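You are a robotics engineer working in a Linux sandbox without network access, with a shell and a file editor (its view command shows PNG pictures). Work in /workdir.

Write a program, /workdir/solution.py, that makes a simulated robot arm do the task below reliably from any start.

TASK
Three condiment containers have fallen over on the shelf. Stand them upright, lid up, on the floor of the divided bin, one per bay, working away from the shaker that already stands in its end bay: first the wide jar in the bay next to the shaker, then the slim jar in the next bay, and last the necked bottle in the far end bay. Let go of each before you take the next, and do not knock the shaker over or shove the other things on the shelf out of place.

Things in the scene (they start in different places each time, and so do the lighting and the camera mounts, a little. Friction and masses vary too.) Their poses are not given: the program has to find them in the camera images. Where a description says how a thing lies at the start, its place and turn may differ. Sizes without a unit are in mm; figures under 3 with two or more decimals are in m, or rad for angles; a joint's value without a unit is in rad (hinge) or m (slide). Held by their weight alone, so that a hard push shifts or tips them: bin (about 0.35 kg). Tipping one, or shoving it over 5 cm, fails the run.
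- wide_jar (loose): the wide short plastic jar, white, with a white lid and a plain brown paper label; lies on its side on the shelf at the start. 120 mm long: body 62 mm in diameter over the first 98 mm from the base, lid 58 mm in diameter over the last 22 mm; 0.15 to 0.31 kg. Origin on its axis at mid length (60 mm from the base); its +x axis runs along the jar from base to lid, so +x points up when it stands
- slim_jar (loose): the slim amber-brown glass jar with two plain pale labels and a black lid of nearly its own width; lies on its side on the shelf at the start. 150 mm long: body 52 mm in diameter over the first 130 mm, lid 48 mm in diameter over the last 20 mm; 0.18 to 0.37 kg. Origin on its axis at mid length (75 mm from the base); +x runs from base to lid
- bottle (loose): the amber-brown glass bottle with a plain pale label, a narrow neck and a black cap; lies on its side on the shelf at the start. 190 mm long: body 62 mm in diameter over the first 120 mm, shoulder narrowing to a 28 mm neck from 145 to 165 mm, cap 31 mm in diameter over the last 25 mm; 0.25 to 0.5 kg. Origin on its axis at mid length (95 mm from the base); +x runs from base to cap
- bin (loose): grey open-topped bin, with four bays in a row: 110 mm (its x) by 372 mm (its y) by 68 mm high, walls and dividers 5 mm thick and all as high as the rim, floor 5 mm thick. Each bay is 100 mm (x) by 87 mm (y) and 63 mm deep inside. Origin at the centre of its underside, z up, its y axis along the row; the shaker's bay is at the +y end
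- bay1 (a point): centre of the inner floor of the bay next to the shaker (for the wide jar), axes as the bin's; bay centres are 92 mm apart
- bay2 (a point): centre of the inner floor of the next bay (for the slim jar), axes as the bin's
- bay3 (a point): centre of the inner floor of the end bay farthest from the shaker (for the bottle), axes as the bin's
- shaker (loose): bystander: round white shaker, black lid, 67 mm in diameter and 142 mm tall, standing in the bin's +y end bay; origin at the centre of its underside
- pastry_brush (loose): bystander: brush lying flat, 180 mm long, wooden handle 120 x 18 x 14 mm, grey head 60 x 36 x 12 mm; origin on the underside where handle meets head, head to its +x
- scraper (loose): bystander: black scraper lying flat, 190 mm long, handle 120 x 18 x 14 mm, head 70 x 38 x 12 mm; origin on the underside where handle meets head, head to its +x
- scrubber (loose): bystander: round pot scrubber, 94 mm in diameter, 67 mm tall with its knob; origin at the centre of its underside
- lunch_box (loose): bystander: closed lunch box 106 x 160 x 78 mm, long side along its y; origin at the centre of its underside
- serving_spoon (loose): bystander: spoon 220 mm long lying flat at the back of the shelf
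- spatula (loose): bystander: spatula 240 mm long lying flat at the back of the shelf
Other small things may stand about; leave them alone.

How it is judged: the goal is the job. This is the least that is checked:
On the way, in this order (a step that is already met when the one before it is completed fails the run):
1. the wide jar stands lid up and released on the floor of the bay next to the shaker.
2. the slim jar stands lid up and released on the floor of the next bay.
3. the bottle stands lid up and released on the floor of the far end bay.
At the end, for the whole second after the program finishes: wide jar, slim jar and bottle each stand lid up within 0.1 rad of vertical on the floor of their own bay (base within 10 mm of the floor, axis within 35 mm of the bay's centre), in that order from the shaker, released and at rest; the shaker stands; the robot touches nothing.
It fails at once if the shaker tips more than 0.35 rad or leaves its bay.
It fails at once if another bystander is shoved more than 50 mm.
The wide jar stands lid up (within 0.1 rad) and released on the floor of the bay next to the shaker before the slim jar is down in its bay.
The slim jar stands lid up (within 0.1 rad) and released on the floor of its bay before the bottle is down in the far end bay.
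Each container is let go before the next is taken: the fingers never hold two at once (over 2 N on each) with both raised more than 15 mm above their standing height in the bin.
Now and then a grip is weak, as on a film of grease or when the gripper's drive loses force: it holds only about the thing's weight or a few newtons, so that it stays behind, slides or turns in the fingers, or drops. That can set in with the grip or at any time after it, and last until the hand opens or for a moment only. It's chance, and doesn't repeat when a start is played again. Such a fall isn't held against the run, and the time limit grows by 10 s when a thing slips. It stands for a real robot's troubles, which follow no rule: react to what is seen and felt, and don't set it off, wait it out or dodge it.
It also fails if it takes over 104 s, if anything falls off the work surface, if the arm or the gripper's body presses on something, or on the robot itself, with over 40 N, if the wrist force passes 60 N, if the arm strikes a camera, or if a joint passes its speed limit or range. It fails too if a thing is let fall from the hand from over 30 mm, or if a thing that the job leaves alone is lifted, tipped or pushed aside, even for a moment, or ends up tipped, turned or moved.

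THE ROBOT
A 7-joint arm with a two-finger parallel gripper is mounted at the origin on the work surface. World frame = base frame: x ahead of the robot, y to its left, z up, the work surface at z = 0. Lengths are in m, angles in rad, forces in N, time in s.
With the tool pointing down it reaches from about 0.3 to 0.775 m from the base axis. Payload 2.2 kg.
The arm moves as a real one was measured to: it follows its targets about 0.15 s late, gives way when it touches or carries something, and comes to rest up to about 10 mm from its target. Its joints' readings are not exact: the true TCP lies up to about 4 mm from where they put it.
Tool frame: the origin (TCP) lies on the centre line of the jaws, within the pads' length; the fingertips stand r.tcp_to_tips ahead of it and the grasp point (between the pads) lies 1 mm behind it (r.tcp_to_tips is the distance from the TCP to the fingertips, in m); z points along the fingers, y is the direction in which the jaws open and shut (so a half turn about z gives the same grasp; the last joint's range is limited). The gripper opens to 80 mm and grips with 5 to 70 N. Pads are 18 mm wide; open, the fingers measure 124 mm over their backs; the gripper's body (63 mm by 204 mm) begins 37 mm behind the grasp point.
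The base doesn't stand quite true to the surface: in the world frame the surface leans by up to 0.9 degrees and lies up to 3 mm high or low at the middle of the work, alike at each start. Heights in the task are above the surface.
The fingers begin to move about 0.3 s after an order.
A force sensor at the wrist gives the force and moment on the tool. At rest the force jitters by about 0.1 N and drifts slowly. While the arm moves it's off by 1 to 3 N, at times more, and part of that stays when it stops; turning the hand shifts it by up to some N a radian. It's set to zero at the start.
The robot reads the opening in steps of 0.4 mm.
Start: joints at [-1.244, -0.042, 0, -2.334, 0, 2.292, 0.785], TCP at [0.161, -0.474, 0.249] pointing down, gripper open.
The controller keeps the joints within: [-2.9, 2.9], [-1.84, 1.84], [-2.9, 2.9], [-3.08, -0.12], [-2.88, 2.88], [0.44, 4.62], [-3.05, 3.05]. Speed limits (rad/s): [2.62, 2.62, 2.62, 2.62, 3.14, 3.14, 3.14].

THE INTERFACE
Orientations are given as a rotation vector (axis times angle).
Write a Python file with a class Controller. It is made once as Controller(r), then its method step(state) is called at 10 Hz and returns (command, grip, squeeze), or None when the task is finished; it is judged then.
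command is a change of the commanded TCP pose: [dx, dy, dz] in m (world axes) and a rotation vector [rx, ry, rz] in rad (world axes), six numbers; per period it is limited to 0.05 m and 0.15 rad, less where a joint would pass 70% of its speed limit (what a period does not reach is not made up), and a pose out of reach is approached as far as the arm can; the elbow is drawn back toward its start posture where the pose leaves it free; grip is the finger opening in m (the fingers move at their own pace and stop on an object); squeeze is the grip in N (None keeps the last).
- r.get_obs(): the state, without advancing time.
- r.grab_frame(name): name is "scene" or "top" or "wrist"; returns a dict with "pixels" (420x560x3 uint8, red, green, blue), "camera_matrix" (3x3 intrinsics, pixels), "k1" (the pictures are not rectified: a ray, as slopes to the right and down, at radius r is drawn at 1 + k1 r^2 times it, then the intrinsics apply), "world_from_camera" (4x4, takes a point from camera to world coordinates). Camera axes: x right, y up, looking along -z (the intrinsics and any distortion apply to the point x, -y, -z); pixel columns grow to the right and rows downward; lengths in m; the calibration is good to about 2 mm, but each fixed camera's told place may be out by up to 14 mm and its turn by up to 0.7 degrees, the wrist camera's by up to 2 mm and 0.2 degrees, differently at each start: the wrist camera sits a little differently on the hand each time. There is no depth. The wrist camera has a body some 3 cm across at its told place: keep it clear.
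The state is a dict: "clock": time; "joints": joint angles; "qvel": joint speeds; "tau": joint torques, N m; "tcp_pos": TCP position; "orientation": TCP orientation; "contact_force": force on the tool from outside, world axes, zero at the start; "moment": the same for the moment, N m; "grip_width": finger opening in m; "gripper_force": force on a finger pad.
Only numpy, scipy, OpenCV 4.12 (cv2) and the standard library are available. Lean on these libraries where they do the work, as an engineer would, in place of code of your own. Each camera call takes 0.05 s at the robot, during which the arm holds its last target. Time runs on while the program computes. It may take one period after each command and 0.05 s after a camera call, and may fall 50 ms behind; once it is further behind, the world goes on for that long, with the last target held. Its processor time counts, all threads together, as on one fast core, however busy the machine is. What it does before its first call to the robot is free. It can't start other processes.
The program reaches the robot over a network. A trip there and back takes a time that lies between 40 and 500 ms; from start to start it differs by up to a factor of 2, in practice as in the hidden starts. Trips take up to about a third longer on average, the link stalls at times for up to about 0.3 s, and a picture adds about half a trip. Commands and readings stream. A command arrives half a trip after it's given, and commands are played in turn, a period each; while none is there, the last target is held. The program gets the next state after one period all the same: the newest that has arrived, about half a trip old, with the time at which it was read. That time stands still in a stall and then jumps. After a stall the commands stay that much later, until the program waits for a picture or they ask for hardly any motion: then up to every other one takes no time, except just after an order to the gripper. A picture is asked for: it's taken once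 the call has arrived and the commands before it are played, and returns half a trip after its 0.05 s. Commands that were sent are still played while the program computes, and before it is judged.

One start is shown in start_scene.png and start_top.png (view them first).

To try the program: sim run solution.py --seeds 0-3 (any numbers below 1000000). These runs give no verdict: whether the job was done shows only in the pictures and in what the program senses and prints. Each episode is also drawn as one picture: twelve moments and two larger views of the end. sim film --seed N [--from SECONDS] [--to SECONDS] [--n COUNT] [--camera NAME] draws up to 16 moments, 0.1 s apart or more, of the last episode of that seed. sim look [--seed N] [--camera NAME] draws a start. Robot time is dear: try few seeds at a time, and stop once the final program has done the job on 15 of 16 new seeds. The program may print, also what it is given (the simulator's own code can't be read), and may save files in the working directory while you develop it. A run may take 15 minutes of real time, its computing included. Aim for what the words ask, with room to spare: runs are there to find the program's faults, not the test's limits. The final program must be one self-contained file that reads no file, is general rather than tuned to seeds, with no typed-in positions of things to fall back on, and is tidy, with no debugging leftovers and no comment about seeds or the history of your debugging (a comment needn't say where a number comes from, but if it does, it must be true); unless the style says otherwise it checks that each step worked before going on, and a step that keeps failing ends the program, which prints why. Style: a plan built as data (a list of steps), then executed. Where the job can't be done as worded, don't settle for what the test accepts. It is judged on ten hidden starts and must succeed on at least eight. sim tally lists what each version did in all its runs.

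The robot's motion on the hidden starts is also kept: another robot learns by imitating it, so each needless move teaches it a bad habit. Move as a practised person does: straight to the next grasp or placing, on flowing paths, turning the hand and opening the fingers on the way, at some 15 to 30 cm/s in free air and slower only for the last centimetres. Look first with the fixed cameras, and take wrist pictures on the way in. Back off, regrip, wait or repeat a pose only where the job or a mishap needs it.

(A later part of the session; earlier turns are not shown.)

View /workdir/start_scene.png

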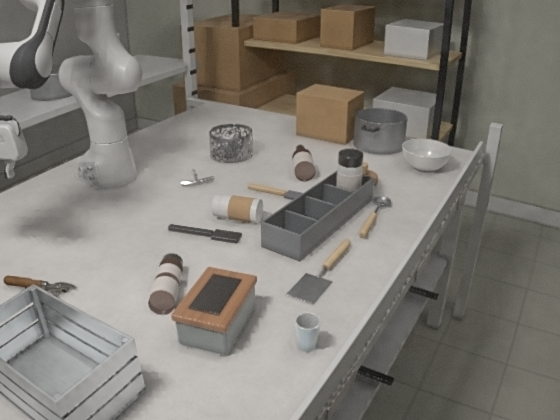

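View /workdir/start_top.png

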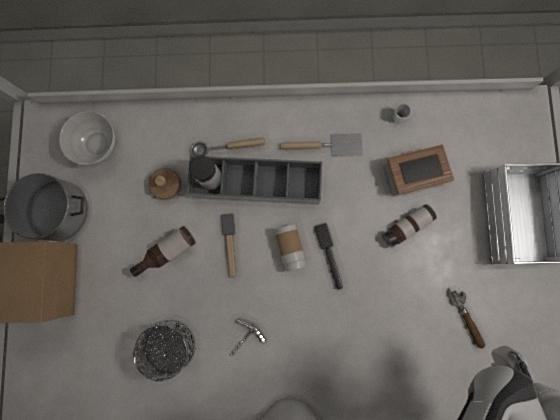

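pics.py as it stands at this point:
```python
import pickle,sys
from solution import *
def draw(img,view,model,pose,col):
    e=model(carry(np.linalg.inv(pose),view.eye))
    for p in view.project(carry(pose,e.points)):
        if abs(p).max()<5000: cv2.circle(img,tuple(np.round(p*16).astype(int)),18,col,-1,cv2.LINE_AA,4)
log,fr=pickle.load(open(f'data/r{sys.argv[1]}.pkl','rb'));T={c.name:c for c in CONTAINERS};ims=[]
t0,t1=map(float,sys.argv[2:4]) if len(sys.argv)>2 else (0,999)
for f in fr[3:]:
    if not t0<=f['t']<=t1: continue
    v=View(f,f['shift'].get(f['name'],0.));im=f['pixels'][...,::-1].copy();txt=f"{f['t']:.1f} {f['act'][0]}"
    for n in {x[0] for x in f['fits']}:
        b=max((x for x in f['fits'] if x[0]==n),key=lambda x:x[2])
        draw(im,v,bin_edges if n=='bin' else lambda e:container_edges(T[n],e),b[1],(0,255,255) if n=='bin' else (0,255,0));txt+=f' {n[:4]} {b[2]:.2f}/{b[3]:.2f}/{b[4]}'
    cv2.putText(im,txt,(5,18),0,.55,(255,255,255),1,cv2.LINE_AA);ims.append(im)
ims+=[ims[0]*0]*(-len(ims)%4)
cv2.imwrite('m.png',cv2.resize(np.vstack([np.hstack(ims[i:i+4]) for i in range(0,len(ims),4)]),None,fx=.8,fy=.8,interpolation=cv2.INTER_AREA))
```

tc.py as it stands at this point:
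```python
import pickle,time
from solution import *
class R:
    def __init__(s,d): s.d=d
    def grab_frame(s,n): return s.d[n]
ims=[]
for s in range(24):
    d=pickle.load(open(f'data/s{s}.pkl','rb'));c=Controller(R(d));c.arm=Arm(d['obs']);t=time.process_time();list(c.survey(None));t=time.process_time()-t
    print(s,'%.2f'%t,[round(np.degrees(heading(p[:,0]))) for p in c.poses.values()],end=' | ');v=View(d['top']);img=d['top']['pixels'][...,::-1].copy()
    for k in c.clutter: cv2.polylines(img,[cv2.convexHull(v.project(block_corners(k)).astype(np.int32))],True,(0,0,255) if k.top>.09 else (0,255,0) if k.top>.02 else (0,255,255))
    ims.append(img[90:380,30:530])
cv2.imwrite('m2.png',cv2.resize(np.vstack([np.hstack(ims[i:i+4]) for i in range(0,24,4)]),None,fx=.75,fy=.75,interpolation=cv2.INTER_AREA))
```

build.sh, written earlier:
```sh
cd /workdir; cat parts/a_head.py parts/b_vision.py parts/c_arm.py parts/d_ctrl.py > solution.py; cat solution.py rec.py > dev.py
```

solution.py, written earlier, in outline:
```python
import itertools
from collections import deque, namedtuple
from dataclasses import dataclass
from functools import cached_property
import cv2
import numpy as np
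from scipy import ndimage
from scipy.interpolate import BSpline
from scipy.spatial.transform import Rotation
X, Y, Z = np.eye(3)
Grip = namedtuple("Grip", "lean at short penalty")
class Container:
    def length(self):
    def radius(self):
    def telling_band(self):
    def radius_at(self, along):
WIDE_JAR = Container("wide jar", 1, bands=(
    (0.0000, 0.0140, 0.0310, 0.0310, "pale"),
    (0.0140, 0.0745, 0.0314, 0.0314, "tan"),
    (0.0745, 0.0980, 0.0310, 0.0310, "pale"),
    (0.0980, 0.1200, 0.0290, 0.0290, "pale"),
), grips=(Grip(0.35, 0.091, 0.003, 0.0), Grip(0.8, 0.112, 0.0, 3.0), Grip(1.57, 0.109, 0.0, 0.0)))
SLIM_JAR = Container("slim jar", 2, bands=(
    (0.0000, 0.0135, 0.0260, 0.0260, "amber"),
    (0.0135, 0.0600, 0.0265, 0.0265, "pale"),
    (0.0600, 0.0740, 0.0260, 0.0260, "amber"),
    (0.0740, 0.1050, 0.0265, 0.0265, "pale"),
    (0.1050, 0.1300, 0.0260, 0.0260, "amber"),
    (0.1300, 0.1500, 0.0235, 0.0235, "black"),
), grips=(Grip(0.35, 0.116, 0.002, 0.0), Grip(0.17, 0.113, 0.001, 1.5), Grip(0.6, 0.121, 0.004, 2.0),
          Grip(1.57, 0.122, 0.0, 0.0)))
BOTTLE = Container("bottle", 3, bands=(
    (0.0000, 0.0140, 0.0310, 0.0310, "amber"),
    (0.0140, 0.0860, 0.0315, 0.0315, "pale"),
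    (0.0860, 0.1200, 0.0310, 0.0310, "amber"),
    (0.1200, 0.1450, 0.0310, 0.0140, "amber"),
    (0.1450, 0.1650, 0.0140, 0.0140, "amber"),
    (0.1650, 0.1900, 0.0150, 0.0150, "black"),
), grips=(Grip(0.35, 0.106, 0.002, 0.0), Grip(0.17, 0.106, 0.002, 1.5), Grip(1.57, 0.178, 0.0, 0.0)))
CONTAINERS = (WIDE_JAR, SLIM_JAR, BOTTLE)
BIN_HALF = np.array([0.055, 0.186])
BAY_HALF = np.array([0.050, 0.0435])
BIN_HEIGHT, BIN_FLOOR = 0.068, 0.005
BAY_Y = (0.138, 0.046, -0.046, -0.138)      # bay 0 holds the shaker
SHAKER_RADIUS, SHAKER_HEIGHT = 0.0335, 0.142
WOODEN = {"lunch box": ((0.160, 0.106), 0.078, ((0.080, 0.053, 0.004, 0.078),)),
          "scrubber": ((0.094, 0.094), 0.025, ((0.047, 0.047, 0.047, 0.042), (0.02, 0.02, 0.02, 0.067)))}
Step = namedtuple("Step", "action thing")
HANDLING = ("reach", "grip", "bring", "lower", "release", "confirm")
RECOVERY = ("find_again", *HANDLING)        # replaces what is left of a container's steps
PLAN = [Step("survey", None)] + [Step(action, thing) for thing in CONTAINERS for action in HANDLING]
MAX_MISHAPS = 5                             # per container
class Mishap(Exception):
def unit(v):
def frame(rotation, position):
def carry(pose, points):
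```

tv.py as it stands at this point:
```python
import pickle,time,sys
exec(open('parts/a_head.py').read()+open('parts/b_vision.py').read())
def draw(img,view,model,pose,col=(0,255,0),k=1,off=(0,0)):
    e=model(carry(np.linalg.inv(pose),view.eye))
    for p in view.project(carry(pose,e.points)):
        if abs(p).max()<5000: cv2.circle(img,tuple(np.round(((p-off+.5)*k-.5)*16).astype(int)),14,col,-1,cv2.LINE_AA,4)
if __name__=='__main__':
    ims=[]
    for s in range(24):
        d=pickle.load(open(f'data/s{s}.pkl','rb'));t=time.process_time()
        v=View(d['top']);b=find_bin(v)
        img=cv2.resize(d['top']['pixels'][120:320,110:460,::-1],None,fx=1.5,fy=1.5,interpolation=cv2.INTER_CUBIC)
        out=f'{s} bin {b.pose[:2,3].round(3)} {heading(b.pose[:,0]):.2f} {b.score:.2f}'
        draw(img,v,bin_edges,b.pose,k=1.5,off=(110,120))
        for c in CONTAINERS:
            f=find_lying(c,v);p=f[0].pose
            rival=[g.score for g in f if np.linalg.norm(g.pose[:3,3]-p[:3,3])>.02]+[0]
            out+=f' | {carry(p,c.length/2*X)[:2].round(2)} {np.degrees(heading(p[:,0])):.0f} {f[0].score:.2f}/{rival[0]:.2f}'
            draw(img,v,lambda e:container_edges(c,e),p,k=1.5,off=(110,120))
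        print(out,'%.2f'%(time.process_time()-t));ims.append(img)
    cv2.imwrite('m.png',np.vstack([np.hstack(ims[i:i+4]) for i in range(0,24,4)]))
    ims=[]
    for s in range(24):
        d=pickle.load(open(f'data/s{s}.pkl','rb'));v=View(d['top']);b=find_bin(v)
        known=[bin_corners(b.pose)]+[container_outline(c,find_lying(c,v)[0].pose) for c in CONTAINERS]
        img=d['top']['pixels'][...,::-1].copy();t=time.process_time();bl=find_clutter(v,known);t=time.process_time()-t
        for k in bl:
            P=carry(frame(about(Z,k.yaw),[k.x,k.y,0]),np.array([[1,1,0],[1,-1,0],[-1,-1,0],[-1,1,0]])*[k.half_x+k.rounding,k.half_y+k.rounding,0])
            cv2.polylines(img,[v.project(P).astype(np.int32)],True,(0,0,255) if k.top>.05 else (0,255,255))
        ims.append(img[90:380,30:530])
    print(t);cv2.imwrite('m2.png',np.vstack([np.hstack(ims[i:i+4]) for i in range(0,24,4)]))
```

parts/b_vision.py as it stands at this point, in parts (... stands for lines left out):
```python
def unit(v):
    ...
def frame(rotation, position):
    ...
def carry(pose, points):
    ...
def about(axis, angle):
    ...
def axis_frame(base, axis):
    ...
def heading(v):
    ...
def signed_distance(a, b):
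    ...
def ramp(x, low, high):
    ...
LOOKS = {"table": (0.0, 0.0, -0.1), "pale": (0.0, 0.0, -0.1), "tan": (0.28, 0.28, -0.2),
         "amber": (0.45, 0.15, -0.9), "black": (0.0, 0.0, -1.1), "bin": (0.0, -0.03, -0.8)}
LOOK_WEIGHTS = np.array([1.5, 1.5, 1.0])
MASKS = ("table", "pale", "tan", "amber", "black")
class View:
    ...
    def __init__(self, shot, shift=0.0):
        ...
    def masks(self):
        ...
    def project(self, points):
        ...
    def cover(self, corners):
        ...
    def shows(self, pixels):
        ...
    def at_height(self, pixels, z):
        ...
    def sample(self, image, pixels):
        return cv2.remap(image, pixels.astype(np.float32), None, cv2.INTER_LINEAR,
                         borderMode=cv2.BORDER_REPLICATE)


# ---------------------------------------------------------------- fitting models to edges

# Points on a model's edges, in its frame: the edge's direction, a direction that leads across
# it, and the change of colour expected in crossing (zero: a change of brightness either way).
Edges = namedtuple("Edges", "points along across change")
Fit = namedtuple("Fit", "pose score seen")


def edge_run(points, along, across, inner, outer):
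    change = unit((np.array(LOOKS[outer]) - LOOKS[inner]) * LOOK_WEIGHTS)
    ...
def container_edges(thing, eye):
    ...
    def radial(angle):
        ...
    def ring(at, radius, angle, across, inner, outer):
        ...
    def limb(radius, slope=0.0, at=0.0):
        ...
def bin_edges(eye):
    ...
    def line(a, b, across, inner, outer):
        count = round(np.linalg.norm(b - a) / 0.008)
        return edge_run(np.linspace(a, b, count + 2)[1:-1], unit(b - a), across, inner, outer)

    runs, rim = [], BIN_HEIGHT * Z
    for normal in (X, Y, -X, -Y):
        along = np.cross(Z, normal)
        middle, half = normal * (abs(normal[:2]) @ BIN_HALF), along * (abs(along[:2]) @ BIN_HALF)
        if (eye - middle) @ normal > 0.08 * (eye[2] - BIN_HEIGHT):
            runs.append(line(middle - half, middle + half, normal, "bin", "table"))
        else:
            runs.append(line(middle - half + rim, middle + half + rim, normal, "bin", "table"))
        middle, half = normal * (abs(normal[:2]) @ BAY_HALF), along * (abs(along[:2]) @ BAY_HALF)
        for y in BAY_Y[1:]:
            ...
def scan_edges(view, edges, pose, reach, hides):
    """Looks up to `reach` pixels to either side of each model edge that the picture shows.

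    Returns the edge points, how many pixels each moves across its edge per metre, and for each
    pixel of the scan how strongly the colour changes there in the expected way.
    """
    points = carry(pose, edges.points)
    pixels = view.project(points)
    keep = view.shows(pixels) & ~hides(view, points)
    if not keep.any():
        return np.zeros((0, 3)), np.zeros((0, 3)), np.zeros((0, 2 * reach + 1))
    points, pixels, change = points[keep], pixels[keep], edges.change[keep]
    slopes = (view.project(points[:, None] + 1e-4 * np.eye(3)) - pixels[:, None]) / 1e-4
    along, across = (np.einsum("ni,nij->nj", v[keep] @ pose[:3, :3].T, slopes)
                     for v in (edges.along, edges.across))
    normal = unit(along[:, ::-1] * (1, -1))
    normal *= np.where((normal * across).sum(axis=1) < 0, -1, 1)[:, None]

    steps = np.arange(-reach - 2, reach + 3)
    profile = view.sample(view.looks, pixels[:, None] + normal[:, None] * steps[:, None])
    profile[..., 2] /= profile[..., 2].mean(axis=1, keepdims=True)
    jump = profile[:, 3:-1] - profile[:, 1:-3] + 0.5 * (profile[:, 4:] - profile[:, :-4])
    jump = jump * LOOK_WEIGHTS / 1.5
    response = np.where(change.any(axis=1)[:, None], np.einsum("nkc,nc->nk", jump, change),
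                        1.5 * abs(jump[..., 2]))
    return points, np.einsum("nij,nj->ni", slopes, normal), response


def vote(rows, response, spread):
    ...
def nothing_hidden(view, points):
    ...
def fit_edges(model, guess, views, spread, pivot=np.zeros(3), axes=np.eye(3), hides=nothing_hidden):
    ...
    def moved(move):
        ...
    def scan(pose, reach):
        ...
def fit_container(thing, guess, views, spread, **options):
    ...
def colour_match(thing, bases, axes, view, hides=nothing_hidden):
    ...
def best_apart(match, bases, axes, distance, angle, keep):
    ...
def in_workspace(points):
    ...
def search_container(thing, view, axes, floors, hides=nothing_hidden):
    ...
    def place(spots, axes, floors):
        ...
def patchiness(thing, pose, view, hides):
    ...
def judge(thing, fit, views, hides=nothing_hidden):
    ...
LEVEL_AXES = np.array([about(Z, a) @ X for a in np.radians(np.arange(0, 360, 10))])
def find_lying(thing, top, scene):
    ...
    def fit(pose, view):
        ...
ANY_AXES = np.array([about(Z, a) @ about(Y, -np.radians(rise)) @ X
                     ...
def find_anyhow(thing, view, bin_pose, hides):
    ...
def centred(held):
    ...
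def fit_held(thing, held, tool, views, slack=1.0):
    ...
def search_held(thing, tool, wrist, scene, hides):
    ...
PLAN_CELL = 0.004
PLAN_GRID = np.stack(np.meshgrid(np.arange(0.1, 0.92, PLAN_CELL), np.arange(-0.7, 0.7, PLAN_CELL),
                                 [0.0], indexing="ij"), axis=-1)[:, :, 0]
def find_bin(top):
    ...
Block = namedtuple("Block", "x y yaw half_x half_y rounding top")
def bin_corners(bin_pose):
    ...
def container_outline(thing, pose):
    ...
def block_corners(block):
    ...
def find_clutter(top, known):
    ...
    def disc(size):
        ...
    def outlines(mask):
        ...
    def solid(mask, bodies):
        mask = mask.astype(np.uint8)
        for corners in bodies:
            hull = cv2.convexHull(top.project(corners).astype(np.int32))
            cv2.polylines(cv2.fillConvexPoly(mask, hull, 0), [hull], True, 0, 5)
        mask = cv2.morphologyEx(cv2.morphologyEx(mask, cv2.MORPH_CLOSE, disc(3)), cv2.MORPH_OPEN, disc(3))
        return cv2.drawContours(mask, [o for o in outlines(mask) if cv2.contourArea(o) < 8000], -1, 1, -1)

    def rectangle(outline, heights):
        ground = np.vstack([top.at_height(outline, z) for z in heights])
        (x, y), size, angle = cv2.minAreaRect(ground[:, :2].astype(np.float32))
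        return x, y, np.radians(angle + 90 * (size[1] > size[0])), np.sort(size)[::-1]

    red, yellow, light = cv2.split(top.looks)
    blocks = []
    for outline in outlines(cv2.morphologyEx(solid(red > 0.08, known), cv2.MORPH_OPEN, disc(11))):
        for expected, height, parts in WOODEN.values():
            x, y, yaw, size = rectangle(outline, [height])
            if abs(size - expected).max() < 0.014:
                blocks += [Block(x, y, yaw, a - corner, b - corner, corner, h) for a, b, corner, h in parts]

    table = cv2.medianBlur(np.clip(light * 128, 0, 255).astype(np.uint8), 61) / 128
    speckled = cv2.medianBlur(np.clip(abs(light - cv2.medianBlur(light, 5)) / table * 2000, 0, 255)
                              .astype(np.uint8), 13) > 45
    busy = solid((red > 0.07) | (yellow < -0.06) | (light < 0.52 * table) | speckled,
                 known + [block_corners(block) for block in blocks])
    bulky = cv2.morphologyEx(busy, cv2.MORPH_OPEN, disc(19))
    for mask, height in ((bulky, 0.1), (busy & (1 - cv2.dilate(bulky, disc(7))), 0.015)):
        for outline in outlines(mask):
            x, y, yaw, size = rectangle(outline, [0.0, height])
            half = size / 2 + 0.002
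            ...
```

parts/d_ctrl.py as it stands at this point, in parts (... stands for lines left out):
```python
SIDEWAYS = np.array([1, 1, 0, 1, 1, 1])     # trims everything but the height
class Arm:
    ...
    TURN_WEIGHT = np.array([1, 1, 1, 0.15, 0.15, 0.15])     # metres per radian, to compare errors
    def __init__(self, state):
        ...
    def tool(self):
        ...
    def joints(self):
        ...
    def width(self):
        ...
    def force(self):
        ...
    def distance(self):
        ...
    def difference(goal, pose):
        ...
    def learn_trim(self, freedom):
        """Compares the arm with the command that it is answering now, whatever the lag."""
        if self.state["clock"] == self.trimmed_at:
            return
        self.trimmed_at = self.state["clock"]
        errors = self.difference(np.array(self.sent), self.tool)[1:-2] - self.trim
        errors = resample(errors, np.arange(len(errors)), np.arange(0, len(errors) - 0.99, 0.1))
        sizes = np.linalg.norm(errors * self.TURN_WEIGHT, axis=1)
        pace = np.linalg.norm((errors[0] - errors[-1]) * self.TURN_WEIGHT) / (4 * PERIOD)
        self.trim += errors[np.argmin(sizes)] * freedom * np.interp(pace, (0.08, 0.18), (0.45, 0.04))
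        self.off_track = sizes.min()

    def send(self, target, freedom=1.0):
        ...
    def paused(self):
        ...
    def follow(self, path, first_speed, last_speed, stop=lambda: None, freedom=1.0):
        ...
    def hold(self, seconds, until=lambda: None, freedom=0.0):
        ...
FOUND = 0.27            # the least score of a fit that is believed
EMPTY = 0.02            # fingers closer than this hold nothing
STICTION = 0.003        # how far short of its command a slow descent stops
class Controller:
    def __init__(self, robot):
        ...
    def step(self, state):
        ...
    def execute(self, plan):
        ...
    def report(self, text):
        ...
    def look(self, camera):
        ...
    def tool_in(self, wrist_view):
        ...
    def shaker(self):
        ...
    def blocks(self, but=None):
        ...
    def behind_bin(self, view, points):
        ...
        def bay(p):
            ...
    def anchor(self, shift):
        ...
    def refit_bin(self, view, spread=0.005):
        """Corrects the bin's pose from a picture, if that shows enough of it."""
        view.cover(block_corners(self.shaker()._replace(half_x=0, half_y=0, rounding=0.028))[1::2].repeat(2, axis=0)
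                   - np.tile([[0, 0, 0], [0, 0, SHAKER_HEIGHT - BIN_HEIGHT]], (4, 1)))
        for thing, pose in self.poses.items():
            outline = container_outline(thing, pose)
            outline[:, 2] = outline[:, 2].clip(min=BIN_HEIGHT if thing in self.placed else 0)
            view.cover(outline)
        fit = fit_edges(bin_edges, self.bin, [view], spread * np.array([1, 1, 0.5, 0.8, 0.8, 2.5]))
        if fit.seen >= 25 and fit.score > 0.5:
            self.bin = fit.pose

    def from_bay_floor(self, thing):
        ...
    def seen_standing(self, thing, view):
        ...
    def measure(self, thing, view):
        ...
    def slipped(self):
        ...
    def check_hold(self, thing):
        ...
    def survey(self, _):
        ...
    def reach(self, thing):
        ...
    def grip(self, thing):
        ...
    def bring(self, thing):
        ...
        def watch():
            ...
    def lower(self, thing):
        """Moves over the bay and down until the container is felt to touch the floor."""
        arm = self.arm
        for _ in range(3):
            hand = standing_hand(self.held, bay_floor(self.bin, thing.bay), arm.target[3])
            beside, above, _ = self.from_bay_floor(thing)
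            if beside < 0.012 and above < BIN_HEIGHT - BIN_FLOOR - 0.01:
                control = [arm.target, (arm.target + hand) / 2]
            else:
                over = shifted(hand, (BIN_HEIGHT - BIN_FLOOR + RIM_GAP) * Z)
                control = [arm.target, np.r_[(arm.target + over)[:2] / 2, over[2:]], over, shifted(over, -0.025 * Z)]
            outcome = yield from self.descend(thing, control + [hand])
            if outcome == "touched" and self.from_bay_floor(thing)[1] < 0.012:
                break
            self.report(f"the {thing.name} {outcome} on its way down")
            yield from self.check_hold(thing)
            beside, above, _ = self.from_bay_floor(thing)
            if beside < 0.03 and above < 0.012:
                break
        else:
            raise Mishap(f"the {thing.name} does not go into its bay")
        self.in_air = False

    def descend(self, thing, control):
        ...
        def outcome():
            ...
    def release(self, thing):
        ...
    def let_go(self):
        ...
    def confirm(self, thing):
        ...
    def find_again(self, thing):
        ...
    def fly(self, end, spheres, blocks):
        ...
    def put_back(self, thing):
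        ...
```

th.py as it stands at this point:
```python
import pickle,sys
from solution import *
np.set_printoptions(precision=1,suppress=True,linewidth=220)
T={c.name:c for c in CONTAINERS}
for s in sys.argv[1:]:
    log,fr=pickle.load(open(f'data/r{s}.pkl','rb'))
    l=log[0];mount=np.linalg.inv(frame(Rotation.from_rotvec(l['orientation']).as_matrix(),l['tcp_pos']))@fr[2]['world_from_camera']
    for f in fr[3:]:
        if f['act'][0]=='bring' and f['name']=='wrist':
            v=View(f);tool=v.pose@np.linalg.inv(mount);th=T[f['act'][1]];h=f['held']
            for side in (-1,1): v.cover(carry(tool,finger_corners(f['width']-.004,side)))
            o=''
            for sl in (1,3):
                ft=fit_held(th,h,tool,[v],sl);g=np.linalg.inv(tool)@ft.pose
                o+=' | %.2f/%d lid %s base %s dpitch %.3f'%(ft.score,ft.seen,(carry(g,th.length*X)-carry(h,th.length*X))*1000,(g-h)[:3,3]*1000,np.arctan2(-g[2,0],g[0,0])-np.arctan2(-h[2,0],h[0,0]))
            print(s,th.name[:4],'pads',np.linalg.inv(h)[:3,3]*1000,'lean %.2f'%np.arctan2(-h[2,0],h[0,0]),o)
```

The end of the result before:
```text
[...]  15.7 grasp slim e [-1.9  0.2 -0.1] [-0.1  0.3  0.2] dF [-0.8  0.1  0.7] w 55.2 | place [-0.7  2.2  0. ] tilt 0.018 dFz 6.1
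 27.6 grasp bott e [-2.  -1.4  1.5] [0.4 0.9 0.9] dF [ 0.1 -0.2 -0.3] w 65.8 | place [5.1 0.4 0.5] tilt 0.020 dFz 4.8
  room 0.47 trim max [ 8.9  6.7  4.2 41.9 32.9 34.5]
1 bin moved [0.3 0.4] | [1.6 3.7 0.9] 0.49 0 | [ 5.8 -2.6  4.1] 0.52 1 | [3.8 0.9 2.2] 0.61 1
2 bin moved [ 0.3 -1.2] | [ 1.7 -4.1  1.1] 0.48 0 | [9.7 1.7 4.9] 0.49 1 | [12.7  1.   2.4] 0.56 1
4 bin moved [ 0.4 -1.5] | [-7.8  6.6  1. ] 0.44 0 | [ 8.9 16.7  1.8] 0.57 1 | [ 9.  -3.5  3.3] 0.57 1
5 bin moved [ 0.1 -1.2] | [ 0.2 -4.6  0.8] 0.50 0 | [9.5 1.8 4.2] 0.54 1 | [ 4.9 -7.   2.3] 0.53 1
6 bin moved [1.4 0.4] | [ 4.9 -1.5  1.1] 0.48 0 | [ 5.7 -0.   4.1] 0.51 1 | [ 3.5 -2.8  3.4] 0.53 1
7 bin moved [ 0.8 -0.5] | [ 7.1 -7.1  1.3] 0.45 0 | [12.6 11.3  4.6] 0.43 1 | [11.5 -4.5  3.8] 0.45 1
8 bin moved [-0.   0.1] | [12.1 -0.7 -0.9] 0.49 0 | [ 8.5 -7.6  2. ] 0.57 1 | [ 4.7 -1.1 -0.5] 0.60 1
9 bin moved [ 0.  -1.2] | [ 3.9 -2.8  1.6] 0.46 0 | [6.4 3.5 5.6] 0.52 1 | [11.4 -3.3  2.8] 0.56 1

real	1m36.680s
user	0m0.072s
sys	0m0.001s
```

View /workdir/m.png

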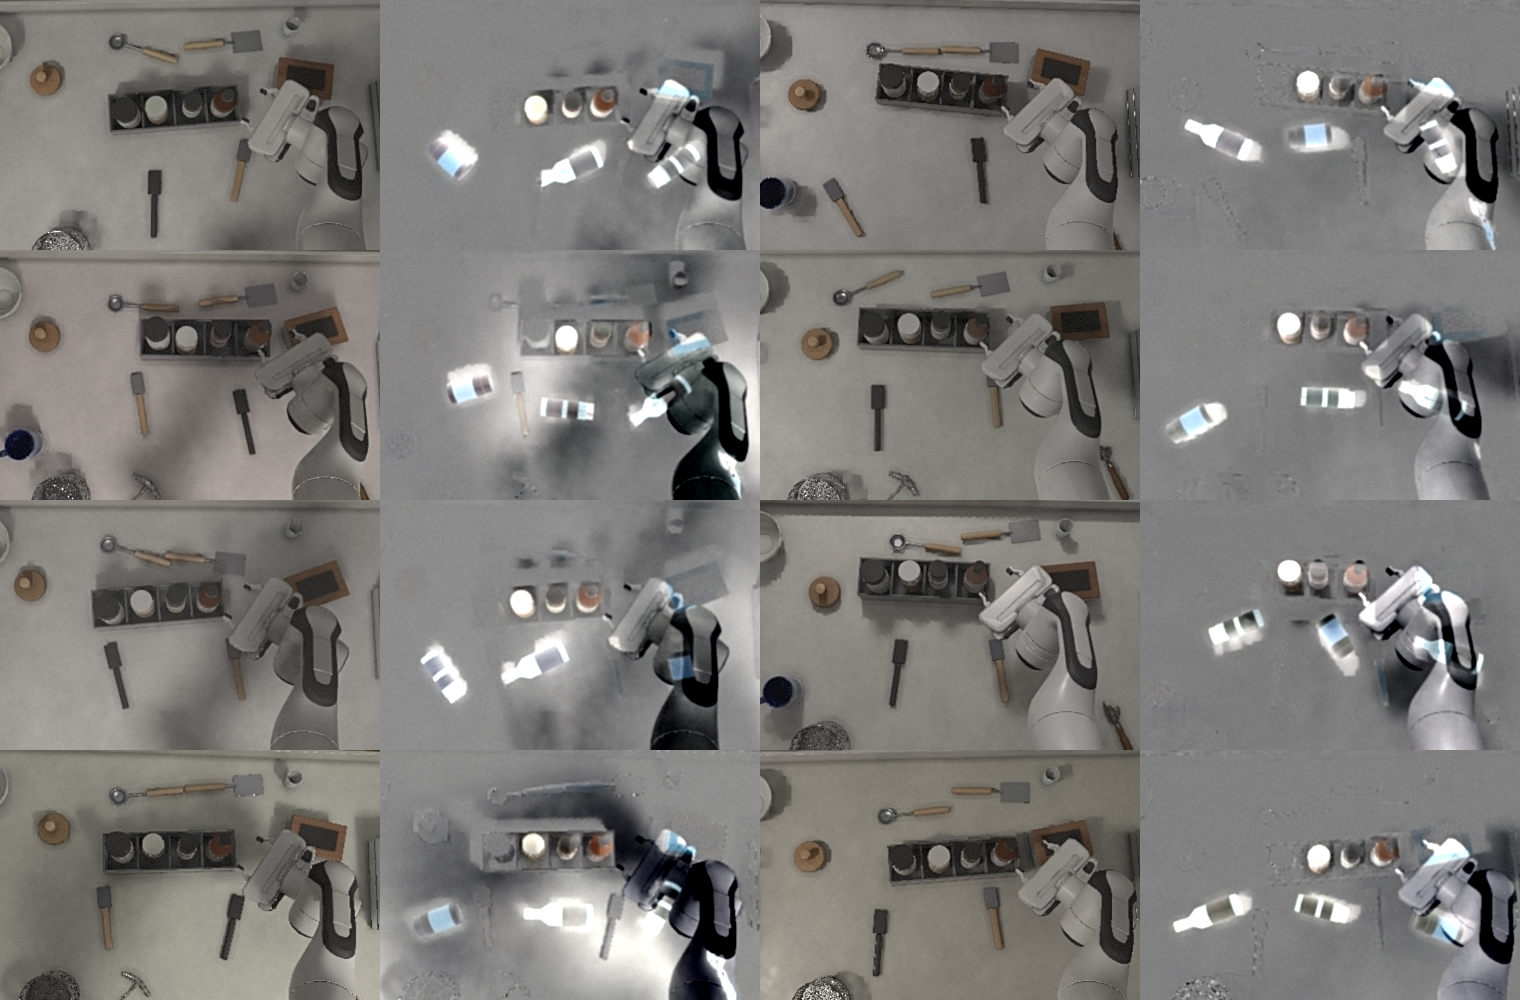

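```bash
cd /workdir; python3 summ.py 1 4 7 8 6| grep -e '^   ' -e ==; python3 th.py 8 1 4 7 2 5 6 9| cut -c1-130; python3 pics.py 8; cp m.png m2.png; python3 pics.py 4
```

View /workdir/m.png

View /workdir/m2.png

```text
== seed 1
   4.8 reach w: wide 0.67/0.74/109 z4.2 sh[ 11.2 -16.9   4.2] bin 0.00/0.00/0[ 1.2  6.6 -2.5]z3.5
   8.9 bring w: bin 0.54/0.54/17[ 1.7  2.4 -1.3]z4.7
   12.1 confi w: bin 0.90/0.90/67[ 2.2  3.9 -3.3]z2.7
   14.1 reach w: slim 0.62/0.75/143 z3.5 sh[ -3.7 -10.4  -0.5] bin 0.00/0.00/0[ 2.2  3.9 -3.3]z2.7
   18.2 bring w: bin 0.73/0.73/127[ 2.1 -2.2 -3.3]z2.7
   21.1 confi w: bin 0.89/0.89/90[ 1.9 -3.6 -3.9]z2.1
   23.0 reach w: bott 0.56/0.70/137 z4.0 sh[-4.9 -6.   0. ] bin 0.78/0.78/37[ 1.4 -6.7 -1.4]z4.6
   26.8 bring w: bin 0.82/0.82/63[0. 0. 0.]z6.0
   29.9 confi w: bin 0.71/0.71/82[ 1.6  0.6 -2.4]z3.6
== seed 4
   4.0 reach w: wide 0.71/0.83/109 z0.5 sh[5.1 1.6 0.7] bin 0.00/0.00/0[-9.5  5.2 -1.4]z0.3
   9.9 bring w: bin 0.63/0.63/23[-6.9  0.1  0.2]z1.9
   13.2 confi w: bin 0.80/0.80/67[-1.   5.5  0.2]z1.9
   16.8 reach w: slim 0.70/0.81/143 z1.2 sh[ 2.3 -4.2  1.1] bin 1.00/1.00/20[-1.4  5.5  0.1]z1.8
   22.1 bring w: bin 0.70/0.70/79[ 4.2  0.6 -4.3]z-2.6
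   25.1 confi w: bin 0.82/0.82/70[ 0.4 -4.7 -1.7]z-0.0
   27.2 reach w: bott 0.62/0.76/137 z1.1 sh[  7.1 -11.6   0.8] bin 0.94/0.94/33[-2.5 -0.6 -0.7]z1.0
   31.5 bring w: bin 0.77/0.77/49[-0. -0.  0.]z1.7
   34.4 confi w: bin 0.61/0.61/14[-0.2 -4.9 -0.4]z1.3
== seed 7
   3.4 reach w: wide 0.73/0.79/109 z1.4 sh[4.3 0.9 1.5] bin 0.88/0.88/75[ 0.4 -5.1  1.5]z3.4
   9.8 bring w: bin 0.61/0.61/76[ 2.  -1.9 -1.3]z0.6
   13.3 confi w: bin 0.87/0.87/51[ 0.3 -3.8 -0.5]z1.4
   15.6 reach w: slim 0.77/0.82/143 z2.7 sh[ 0.2 -1.7  1.3] bin 0.96/0.96/51[ 2.1 -0.4  0.5]z2.4
   19.6 bring w: bin 0.67/0.67/54[ 2.8 -1.8 -1.4]z0.6
   22.6 confi w: bin 0.73/0.73/70[ 0.4 -6.4 -0.5]z1.4
   24.5 reach w: bott 0.69/0.76/137 z4.4 sh[-5.4 -2.2  3.1] bin 0.00/0.00/0[ 0.4 -6.4 -0.5]z1.4
   28.2 bring w: bin 0.54/0.54/44[0. 0. 0.]z1.9
   31.3 confi w: bin 0.75/0.75/20[-0.4 -0.  -0. ]z1.9
== seed 8
   5.1 reach w: wide 0.75/0.85/109 z3.0 sh[-0.5  2.4  3.2] bin 0.00/0.00/0[-0.3 -0.9 -4.3]z2.6
   10.1 bring w:
   10.1 bring s:
   10.1 bring w: wide 0.28/0.38/109 bin 0.97/0.97/23[ 2.7  0.2 -4.6]z2.3
   14.2 confi w: bin 0.90/0.90/58[ 1.2  0.2 -3.5]z3.4
   16.6 reach w: slim 0.77/0.84/143 z2.6 sh[ 4.3  4.5 -0.2] bin 0.61/0.61/18[ 1.7  2.8 -3.2]z3.6
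   21.3 bring w: bin 0.70/0.70/111[ 4.1 -0.5 -5.8]z1.1
   24.3 confi w: bin 0.89/0.89/73[ 1.4 -4.  -4.2]z2.7
   26.2 reach w: bott 0.70/0.74/137 z4.2 sh[0.4 2.7 1.3] bin 0.93/0.93/52[ 0.7 -2.4 -2.4]z4.5
   30.2 bring w: bin 0.76/0.76/62[0. 0. 0.]z6.9
   33.4 confi w: bin 0.81/0.81/86[ 1.  -2.  -2.5]z4.4
== seed 6
   2.6 reach w: wide 0.56/0.81/109 z4.0 sh[3.4 5.9 4.2] bin 0.59/0.59/12[ 0.6  9.2 -4.6]z3.9
   8.9 bring w: bin 0.70/0.70/88[ 4.3  1.9 -5.4]z3.2
   12.2 confi w: bin 0.88/0.88/60[ 3.6  0.4 -5.3]z3.2
   15.1 reach w: slim 0.47/0.77/143 z3.9 sh[ 5.6 -1.5  0.1] bin 0.00/0.00/0[ 3.6  0.4 -5.3]z3.2
   20.1 bring w: bin 0.80/0.80/29[ 4.9  1.  -4.9]z3.6
   23.3 confi w: bin 0.83/0.83/63[ 3.2 -4.9 -5.6]z2.9
   25.4 reach w: bott 0.71/0.76/137 z4.3 sh[ 1.8 -2.9  0.5] bin 0.80/0.80/49[ 2.5 -9.8 -2.8]z5.7
   29.3 bring w: bin 0.79/0.79/65[0. 0. 0.]z8.5
   32.4 confi w: bin 0.71/0.71/67[ 2.5  3.6 -3.1]z5.4
8 wide pads [92.3  0.  -0.9] lean 0.35  | 0.26/37 lid [-1.8 -1.1 -1.3] base [-1.6 -1.1 -0.8] dpitch 0.005 | 0.28/37 lid [-2.  -1.1
8 wide pads [92.3  0.  -0.9] lean 0.35  | 0.35/37 lid [-2.1 -1.2 -1.3] base [-2.  -1.1 -1.1] dpitch 0.002 | 0.32/32 lid [-2.1 -1.4
8 slim pads [114.4   0.    0.4] lean 0.35  | 0.89/46 lid [ 0.  -0.5 -1.9] base [ 0.1 -0.5 -1.7] dpitch 0.001 | 0.90/46 lid [ 0.1 -
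8 bott pads [105.8   0.   -1.8] lean 0.36  | 0.64/54 lid [ 0.3 -0.6  1.9] base [-1.1 -0.6 -2. ] dpitch -0.022 | 0.68/51 lid [ 0.3 
1 wide pads [92.4  0.   0.3] lean 0.35  | 0.36/37 lid [-1.8 -1.3  0.7] base [-1.8 -1.3  0.9] dpitch 0.002 | 0.36/37 lid [-2.4 -1.2
1 slim pads [114.    0.   -1.2] lean 0.36  | 0.84/49 lid [-0.4 -0.9 -1.9] base [-0.2 -0.8 -1.5] dpitch 0.002 | 0.85/49 lid [-0.2 -
1 bott pads [105.6   0.   -1.3] lean 0.36  | 0.69/56 lid [-0.7 -1.1 -0.2] base [-1.5 -1.1 -2.1] dpitch -0.011 | 0.70/56 lid [-0.7 
4 wide pads [92.5  0.  -1.8] lean 0.35  | 0.85/42 lid [0.5 0.1 1.3] base [0.5 0.1 1.4] dpitch 0.001 | 0.90/44 lid [ 0.5 -0.2  2.9]
4 slim pads [116.3   0.   -1.1] lean 0.36  | 0.82/48 lid [-0.3 -0.2 -0.9] base [-0.3 -0.1 -0.9] dpitch -0.000 | 0.82/48 lid [-0.2 
4 bott pads [102.7   0.    0. ] lean 0.35  | 0.52/39 lid [-0.3  0.3 -2.1] base [ 0.1  0.2 -1. ] dpitch 0.006 | 0.56/44 lid [-0.9  
7 wide pads [89.   0.  -1.1] lean 0.35  | 0.74/42 lid [ 0.1 -0.7 -0.9] base [ 0.3 -0.7 -0.4] dpitch 0.005 | 0.74/42 lid [-0.  -0.6
7 slim pads [116.3   0.   -1.1] lean 0.36  | 0.81/47 lid [ 0.4 -0.2 -1.7] base [ 1.5 -0.3  1. ] dpitch 0.019 | 0.84/46 lid [ 0.1 -
7 bott pads [106.    0.   -0.7] lean 0.36  | 0.60/55 lid [-0.4 -0.  -1. ] base [-0.9 -0.3 -2.4] dpitch -0.008 | 0.62/55 lid [-0.3 
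2 wide pads [91.5  0.  -0.8] lean 0.35  | 0.65/37 lid [-0.6  0.6 -1.4] base [-0.6  0.5 -1.3] dpitch 0.001 | 0.67/37 lid [-0.6  0.6
2 slim pads [115.4   0.   -0.8] lean 0.36  | 0.76/48 lid [-0.1  0.1 -1.1] base [ 0.   0.2 -0.6] dpitch 0.003 | 0.76/48 lid [-0.1  
2 bott pads [106.9   0.    0.7] lean 0.36  | 0.64/66 lid [-0.2  0.6 -1.1] base [-1.   0.3 -3.2] dpitch -0.012 | 0.60/66 lid [-0.2 
5 wide pads [92.3  0.  -0.8] lean 0.36  | 0.38/37 lid [-1.4  0.4  0. ] base [-1.4  0.4 -0.1] dpitch -0.001 | 0.42/35 lid [-1.6  0.
5 slim pads [115.7   0.   -1.4] lean 0.36  | 0.80/48 lid [-0.4  0.3 -0.3] base [-0.5  0.3 -0.8] dpitch -0.004 | 0.82/48 lid [-0.2 
5 bott pads [105.7   0.   -1.2] lean 0.36  | 0.54/59 lid [-1.2  1.2 -1.3] base [-0.7  0.6 -0.1] dpitch 0.007 | 0.56/59 lid [-1.1  
6 wide pads [90.3  0.  -1.7] lean 0.36  | 0.52/40 lid [-0.9 -0.3 -0.4] base [-0.8 -0.2 -0.1] dpitch 0.003 | 0.52/40 lid [-1.2 -0. 
6 slim pads [111.2   0.    0.5] lean 0.17  | 0.85/57 lid [-0.5  0.6 -1.4] base [-0.3  0.6 -0.3] dpitch 0.007 | 0.85/57 lid [-0.4  
6 bott pads [105.5   0.   -1.4] lean 0.36  | 0.70/81 lid [-4.6  0.8 -1.7] base [-3.4  0.5  1.5] dpitch 0.018 | 0.70/81 lid [-4.6  
9 wide pads [90.6  0.  -2.3] lean 0.36  | 0.50/40 lid [-1.8  1.2 -0.8] base [-1.6  1.1 -0.4] dpitch 0.004 | 0.49/39 lid [-1.8  1.2
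9 slim pads [115.9   0.   -0.9] lean 0.35  | 0.78/48 lid [-0.3  0.6 -0.6] base [-0.3  0.6 -0.7] dpitch -0.001 | 0.78/48 lid [-0.2 
9 bott pads [107.    0.    0.7] lean 0.36  | 0.62/81 lid [-0.9  1.2 -1.2] base [-0.6  0.8 -0.3] dpitch 0.005 | 0.59/81 lid [-1.
```

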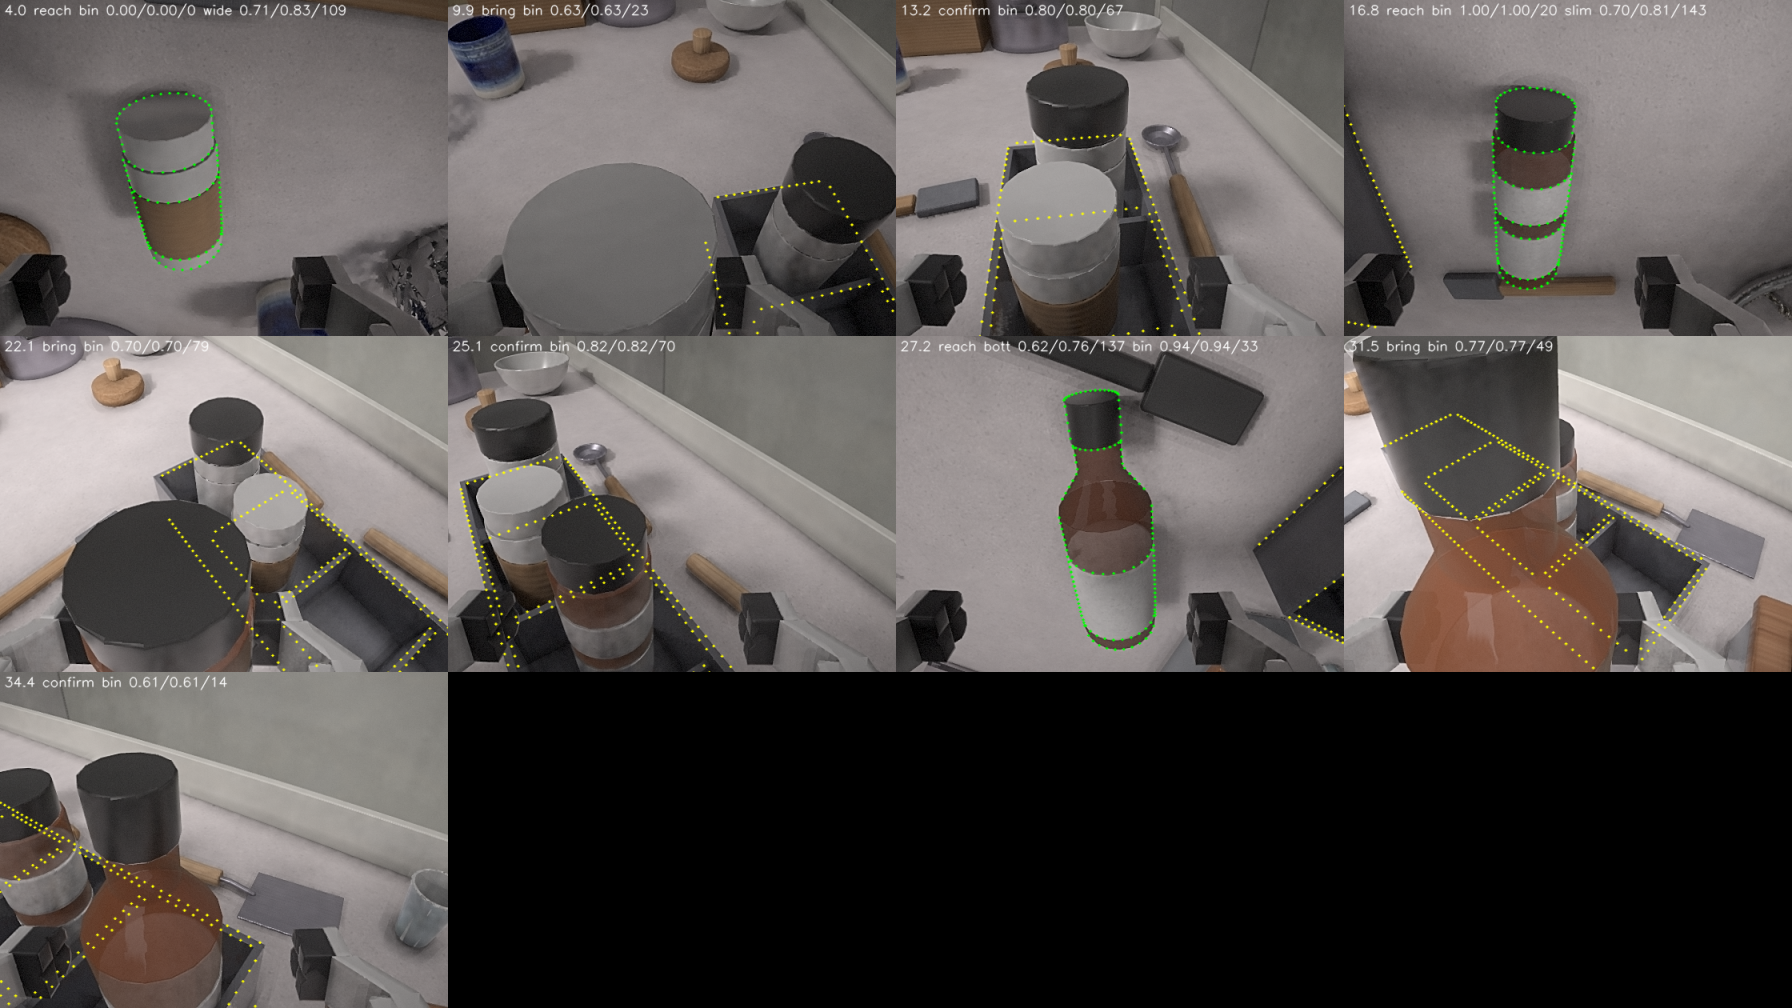

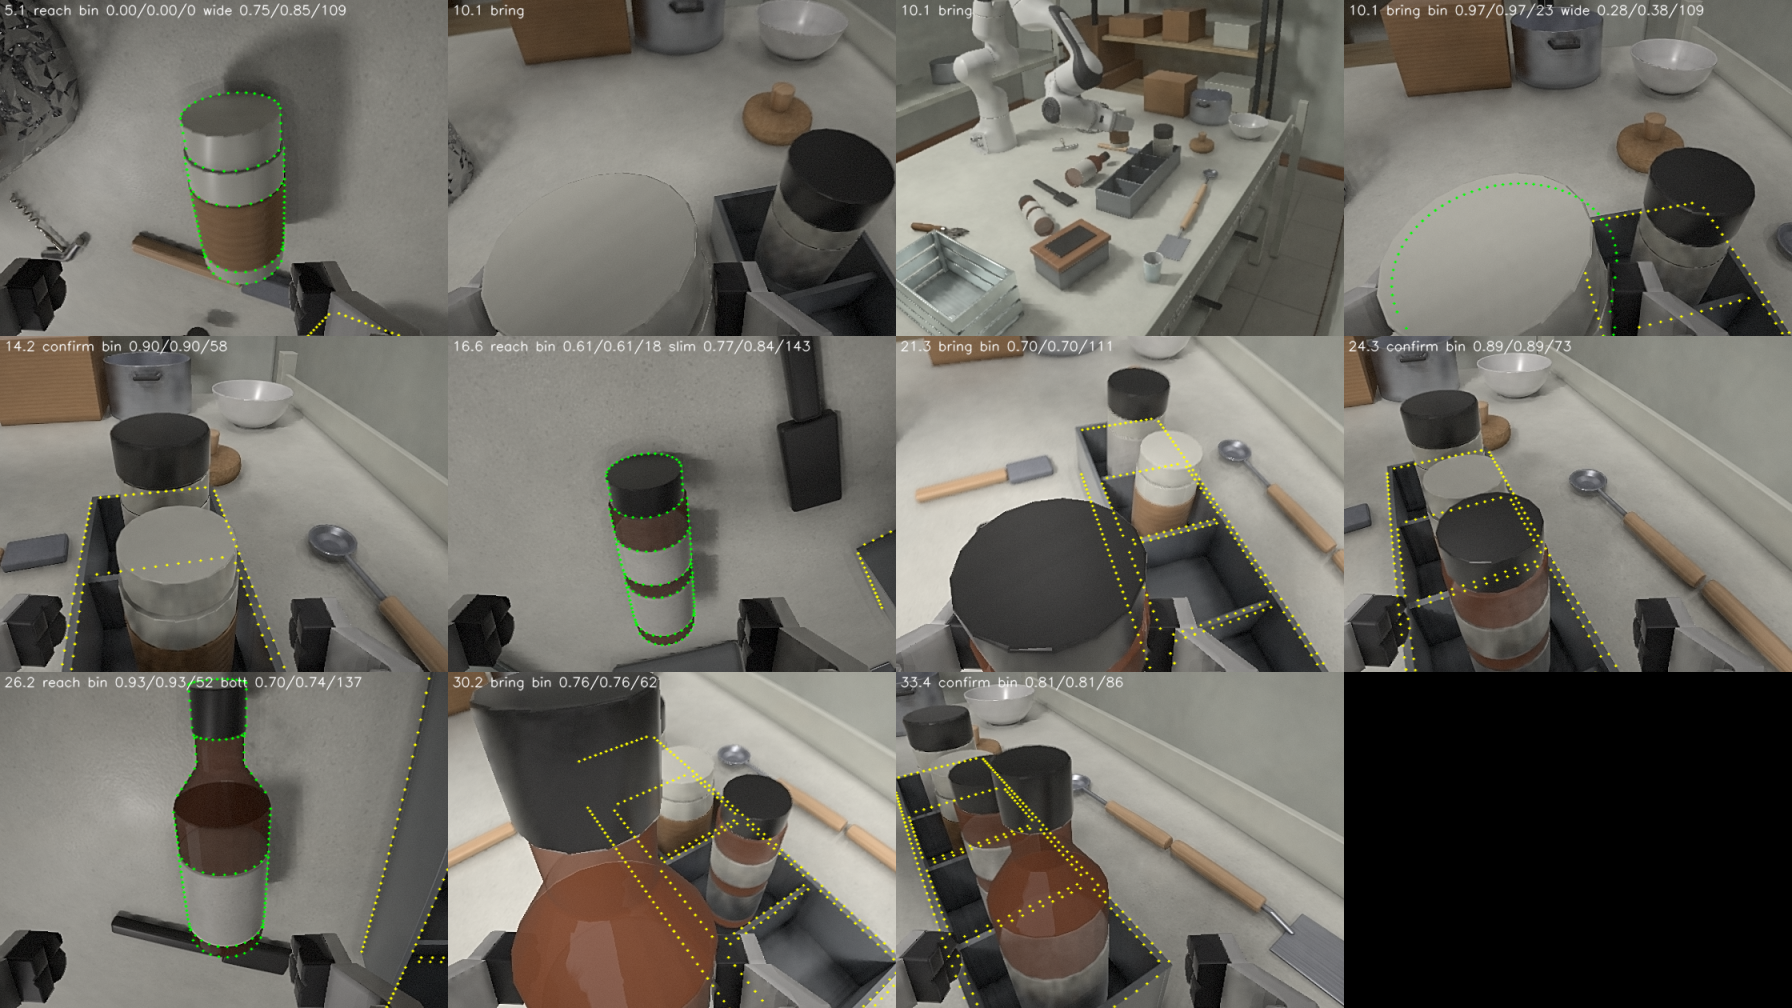

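```bash
cd /workdir; python3 - <<'E'
b=open('parts/b_vision.py').read()
b=b.replace('''    response = np.where(change.any(axis=1)[:, None], np.einsum("nkc,nc->nk", jump, change),
                        1.5 * abs(jump[..., 2]))''','''    line = profile[:, 2:-2, 2] - (profile[:, 4:, 2] + profile[:, :-4, 2]) / 2
    response = np.where(change.any(axis=1)[:, None], np.einsum("nkc,nc->nk", jump, change),
                        np.maximum(1.5 * abs(jump[..., 2]), 2.5 * abs(line)))''')
b=b.replace("(zero: a change of brightness either way)","(zero: any change of brightness)")
b=b.replace("for y in BAY_Y[1:]:","for y in BAY_Y:").replace("round(np.linalg.norm(b - a) / 0.008)","round(np.linalg.norm(b - a) / (0.008 if eye[2] > 0.5 else 0.005))")
b=b.replace("rectangle(outline, [0.0, height])","rectangle(outline, 0.0)").replace("rectangle(outline, [height])","rectangle(outline, height)").replace('''    def rectangle(outline, heights):
        ground = np.vstack([top.at_height(outline, z) for z in heights])
        (x, y), size, angle = cv2.minAreaRect(ground[:, :2].astype(np.float32))''','''    def rectangle(outline, height):
        (x, y), size, angle = cv2.minAreaRect(top.at_height(outline, height)[:, :2].astype(np.float32))''').replace("half = size / 2 + 0.002","half = size / 2 + 0.004")
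open('parts/b_vision.py','w').write(b)
d=open('parts/d_ctrl.py').read()
d=d.replace("spread * np.array([1, 1, 0.5, 0.8, 0.8, 2.5])","(spread, spread, 0.001, 0.002, 0.002, 0.008)").replace("(0.45, 0.04)","(0.35, 0.04)")
d=d.replace('''            if outcome == "touched" and self.from_bay_floor(thing)[1] < 0.012:
                break''','''            above = self.from_bay_floor(thing)[1]
            if outcome == "touched" and above < 0.012:
                self.bin[2, 3] += np.clip(above, -0.003, 0.003)
                break''')
open('parts/d_ctrl.py','w').write(d)
E
sh build.sh; OMP_NUM_THREADS=1 python3 tc.py; cat > th2.py <<'E'
import pickle,sys
from solution import *
T={c.name:c for c in CONTAINERS};res={}
for s in (1,2,3,4,5,6,7,8,9,12,16,22):
    log,fr=pickle.load(open(f'data/r{s}.pkl','rb'))
    g=[l['gripper_force'] for l in log if l['act'][0] in('bring','lower')]
    if min(g)<65: print('weak',s,min(g))
    l=log[0];mount=np.linalg.inv(frame(Rotation.from_rotvec(l['orientation']).as_matrix(),l['tcp_pos']))@fr[2]['world_from_camera']
    for f in fr[3:]:
        if f['act'][0]=='bring' and f['name']=='wrist':
            v=View(f);tool=v.pose@np.linalg.inv(mount);th=T[f['act'][1]];h=f['held']
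            for side in (-1,1): v.cover(carry(tool,finger_corners(f['width']-.004,side)))
            for name,P in (('same',np.eye(4)),('slide10',frame(np.eye(3),.01*h[:3,0])),('slide20',frame(np.eye(3),.02*h[:3,0])),('turn.25',frame(about(Y,-.25),0)),('both',frame(about(Y,-.4),.01*h[:3,0]))):
                g=P@h;ft=fit_held(th,g,tool,[v]);mv=np.linalg.norm(carry(ft.pose,th.length*X)-carry(tool@g,th.length*X))
                res.setdefault((th.name[:4],name),[]).append('%.2f'%ft.score if mv<.006 else ' mv ')
for k,v in res.items(): print(k,*v)
E
python3 th2.py
```

```text
0 0.34 [46, 84, 70] | 1 0.36 [48, 124, 112] | 2 0.34 [98, -155, 67] | 3 0.33 [-122, 96, 93] | 4 0.36 [-74, -95, 127] | 5 0.35 [119, -95, 66] | 6 0.33 [-169, -142, 117] | 7 0.34 [-143, 114, 72] | 8 0.34 [111, 152, 89] | 9 0.35 [69, -105, 109] | 10 0.37 [141, -62, 123] | 11 0.37 [-98, 100, 57] | 12 0.33 [-162, 172, 58] | 13 0.34 [-107, 166, 87] | 14 0.38 [73, -179, 73] | 15 0.33 [-87, -76, 124] | 16 0.37 [-128, -55, 63] | 17 0.36 [128, 159, 65] | 18 0.34 [-108, 68, 102] | 19 0.36 [152, -135, 114] | 20 0.36 [115, -108, 76] | 21 0.33 [-136, -115, 76] | 22 0.34 [70, -106, 117] | 23 0.37 [141, 144, 101] | weak 4 14.348619729280472
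weak 6 48.21157781747388
weak 7 28.376181721687317
weak 8 7.461411729454994
weak 12 50.85241913795471
weak 16 22.92717933654785
('wide', 'same') 0.54 0.65 0.80 0.89 0.46 0.57 0.73 0.32 0.37 0.52 0.90 0.73 0.77
('wide', 'slide10') 0.10 0.18 0.12  mv  0.24 0.26 0.36 0.12 0.08 0.28 0.20  mv  0.33
('wide', 'slide20') 0.19 0.25 0.22 0.14 0.22 0.33 0.37 0.14 0.15 0.28 0.25 0.15 0.27
('wide', 'turn.25') 0.25 0.44 0.40 0.30 0.27 0.32 0.33 0.28 0.25 0.25 0.32 0.33 0.40
('wide', 'both') 0.12 0.33 0.27 0.27 0.26 0.28 0.26 0.19 0.16 0.23 0.28 0.19 0.40
('slim', 'same') 0.87 0.77 0.79 0.82 0.83 0.84 0.86 0.82 0.87 0.86 0.86 0.83 0.77
('slim', 'slide10') 0.22 0.21 0.35 0.28 0.17 0.24 0.23 0.29 0.23 0.31 0.23 0.17 0.26
('slim', 'slide20') 0.11 0.23 0.23 0.21 0.08 0.22 0.29 0.26 0.25 0.17 0.21 0.19 0.23
('slim', 'turn.25') 0.53 0.47 0.48 0.44 0.45 0.44 0.44 0.39 0.48 0.49 0.38 0.49 0.42
('slim', 'both')  mv   mv  0.26 0.29  mv   mv  0.12  mv  0.29 0.23 0.25  mv  0.14
('bott', 'same') 0.70 0.61 0.50 0.51 0.57 0.73 0.60 0.69 0.65 0.66 0.67 0.61
('bott', 'slide10') 0.23 0.28 0.30 0.25 0.21 0.23 0.22 0.22 0.23 0.27 0.17 0.23
('bott', 'slide20')  mv  0.18  mv  0.16  mv  0.27 0.20 0.30 0.11 0.24 0.20 0.18
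('bott', 'turn.25') 0.29 0.23 0.26 0.26 0.18 0.21 0.27 0.26 0.26 0.27 0.20 0.24
('bott', 'both') 0.14 0.12 0.10 0.11 0.13 0.13 0.12 0.13 0.16 0.19 0.08 0.16
```

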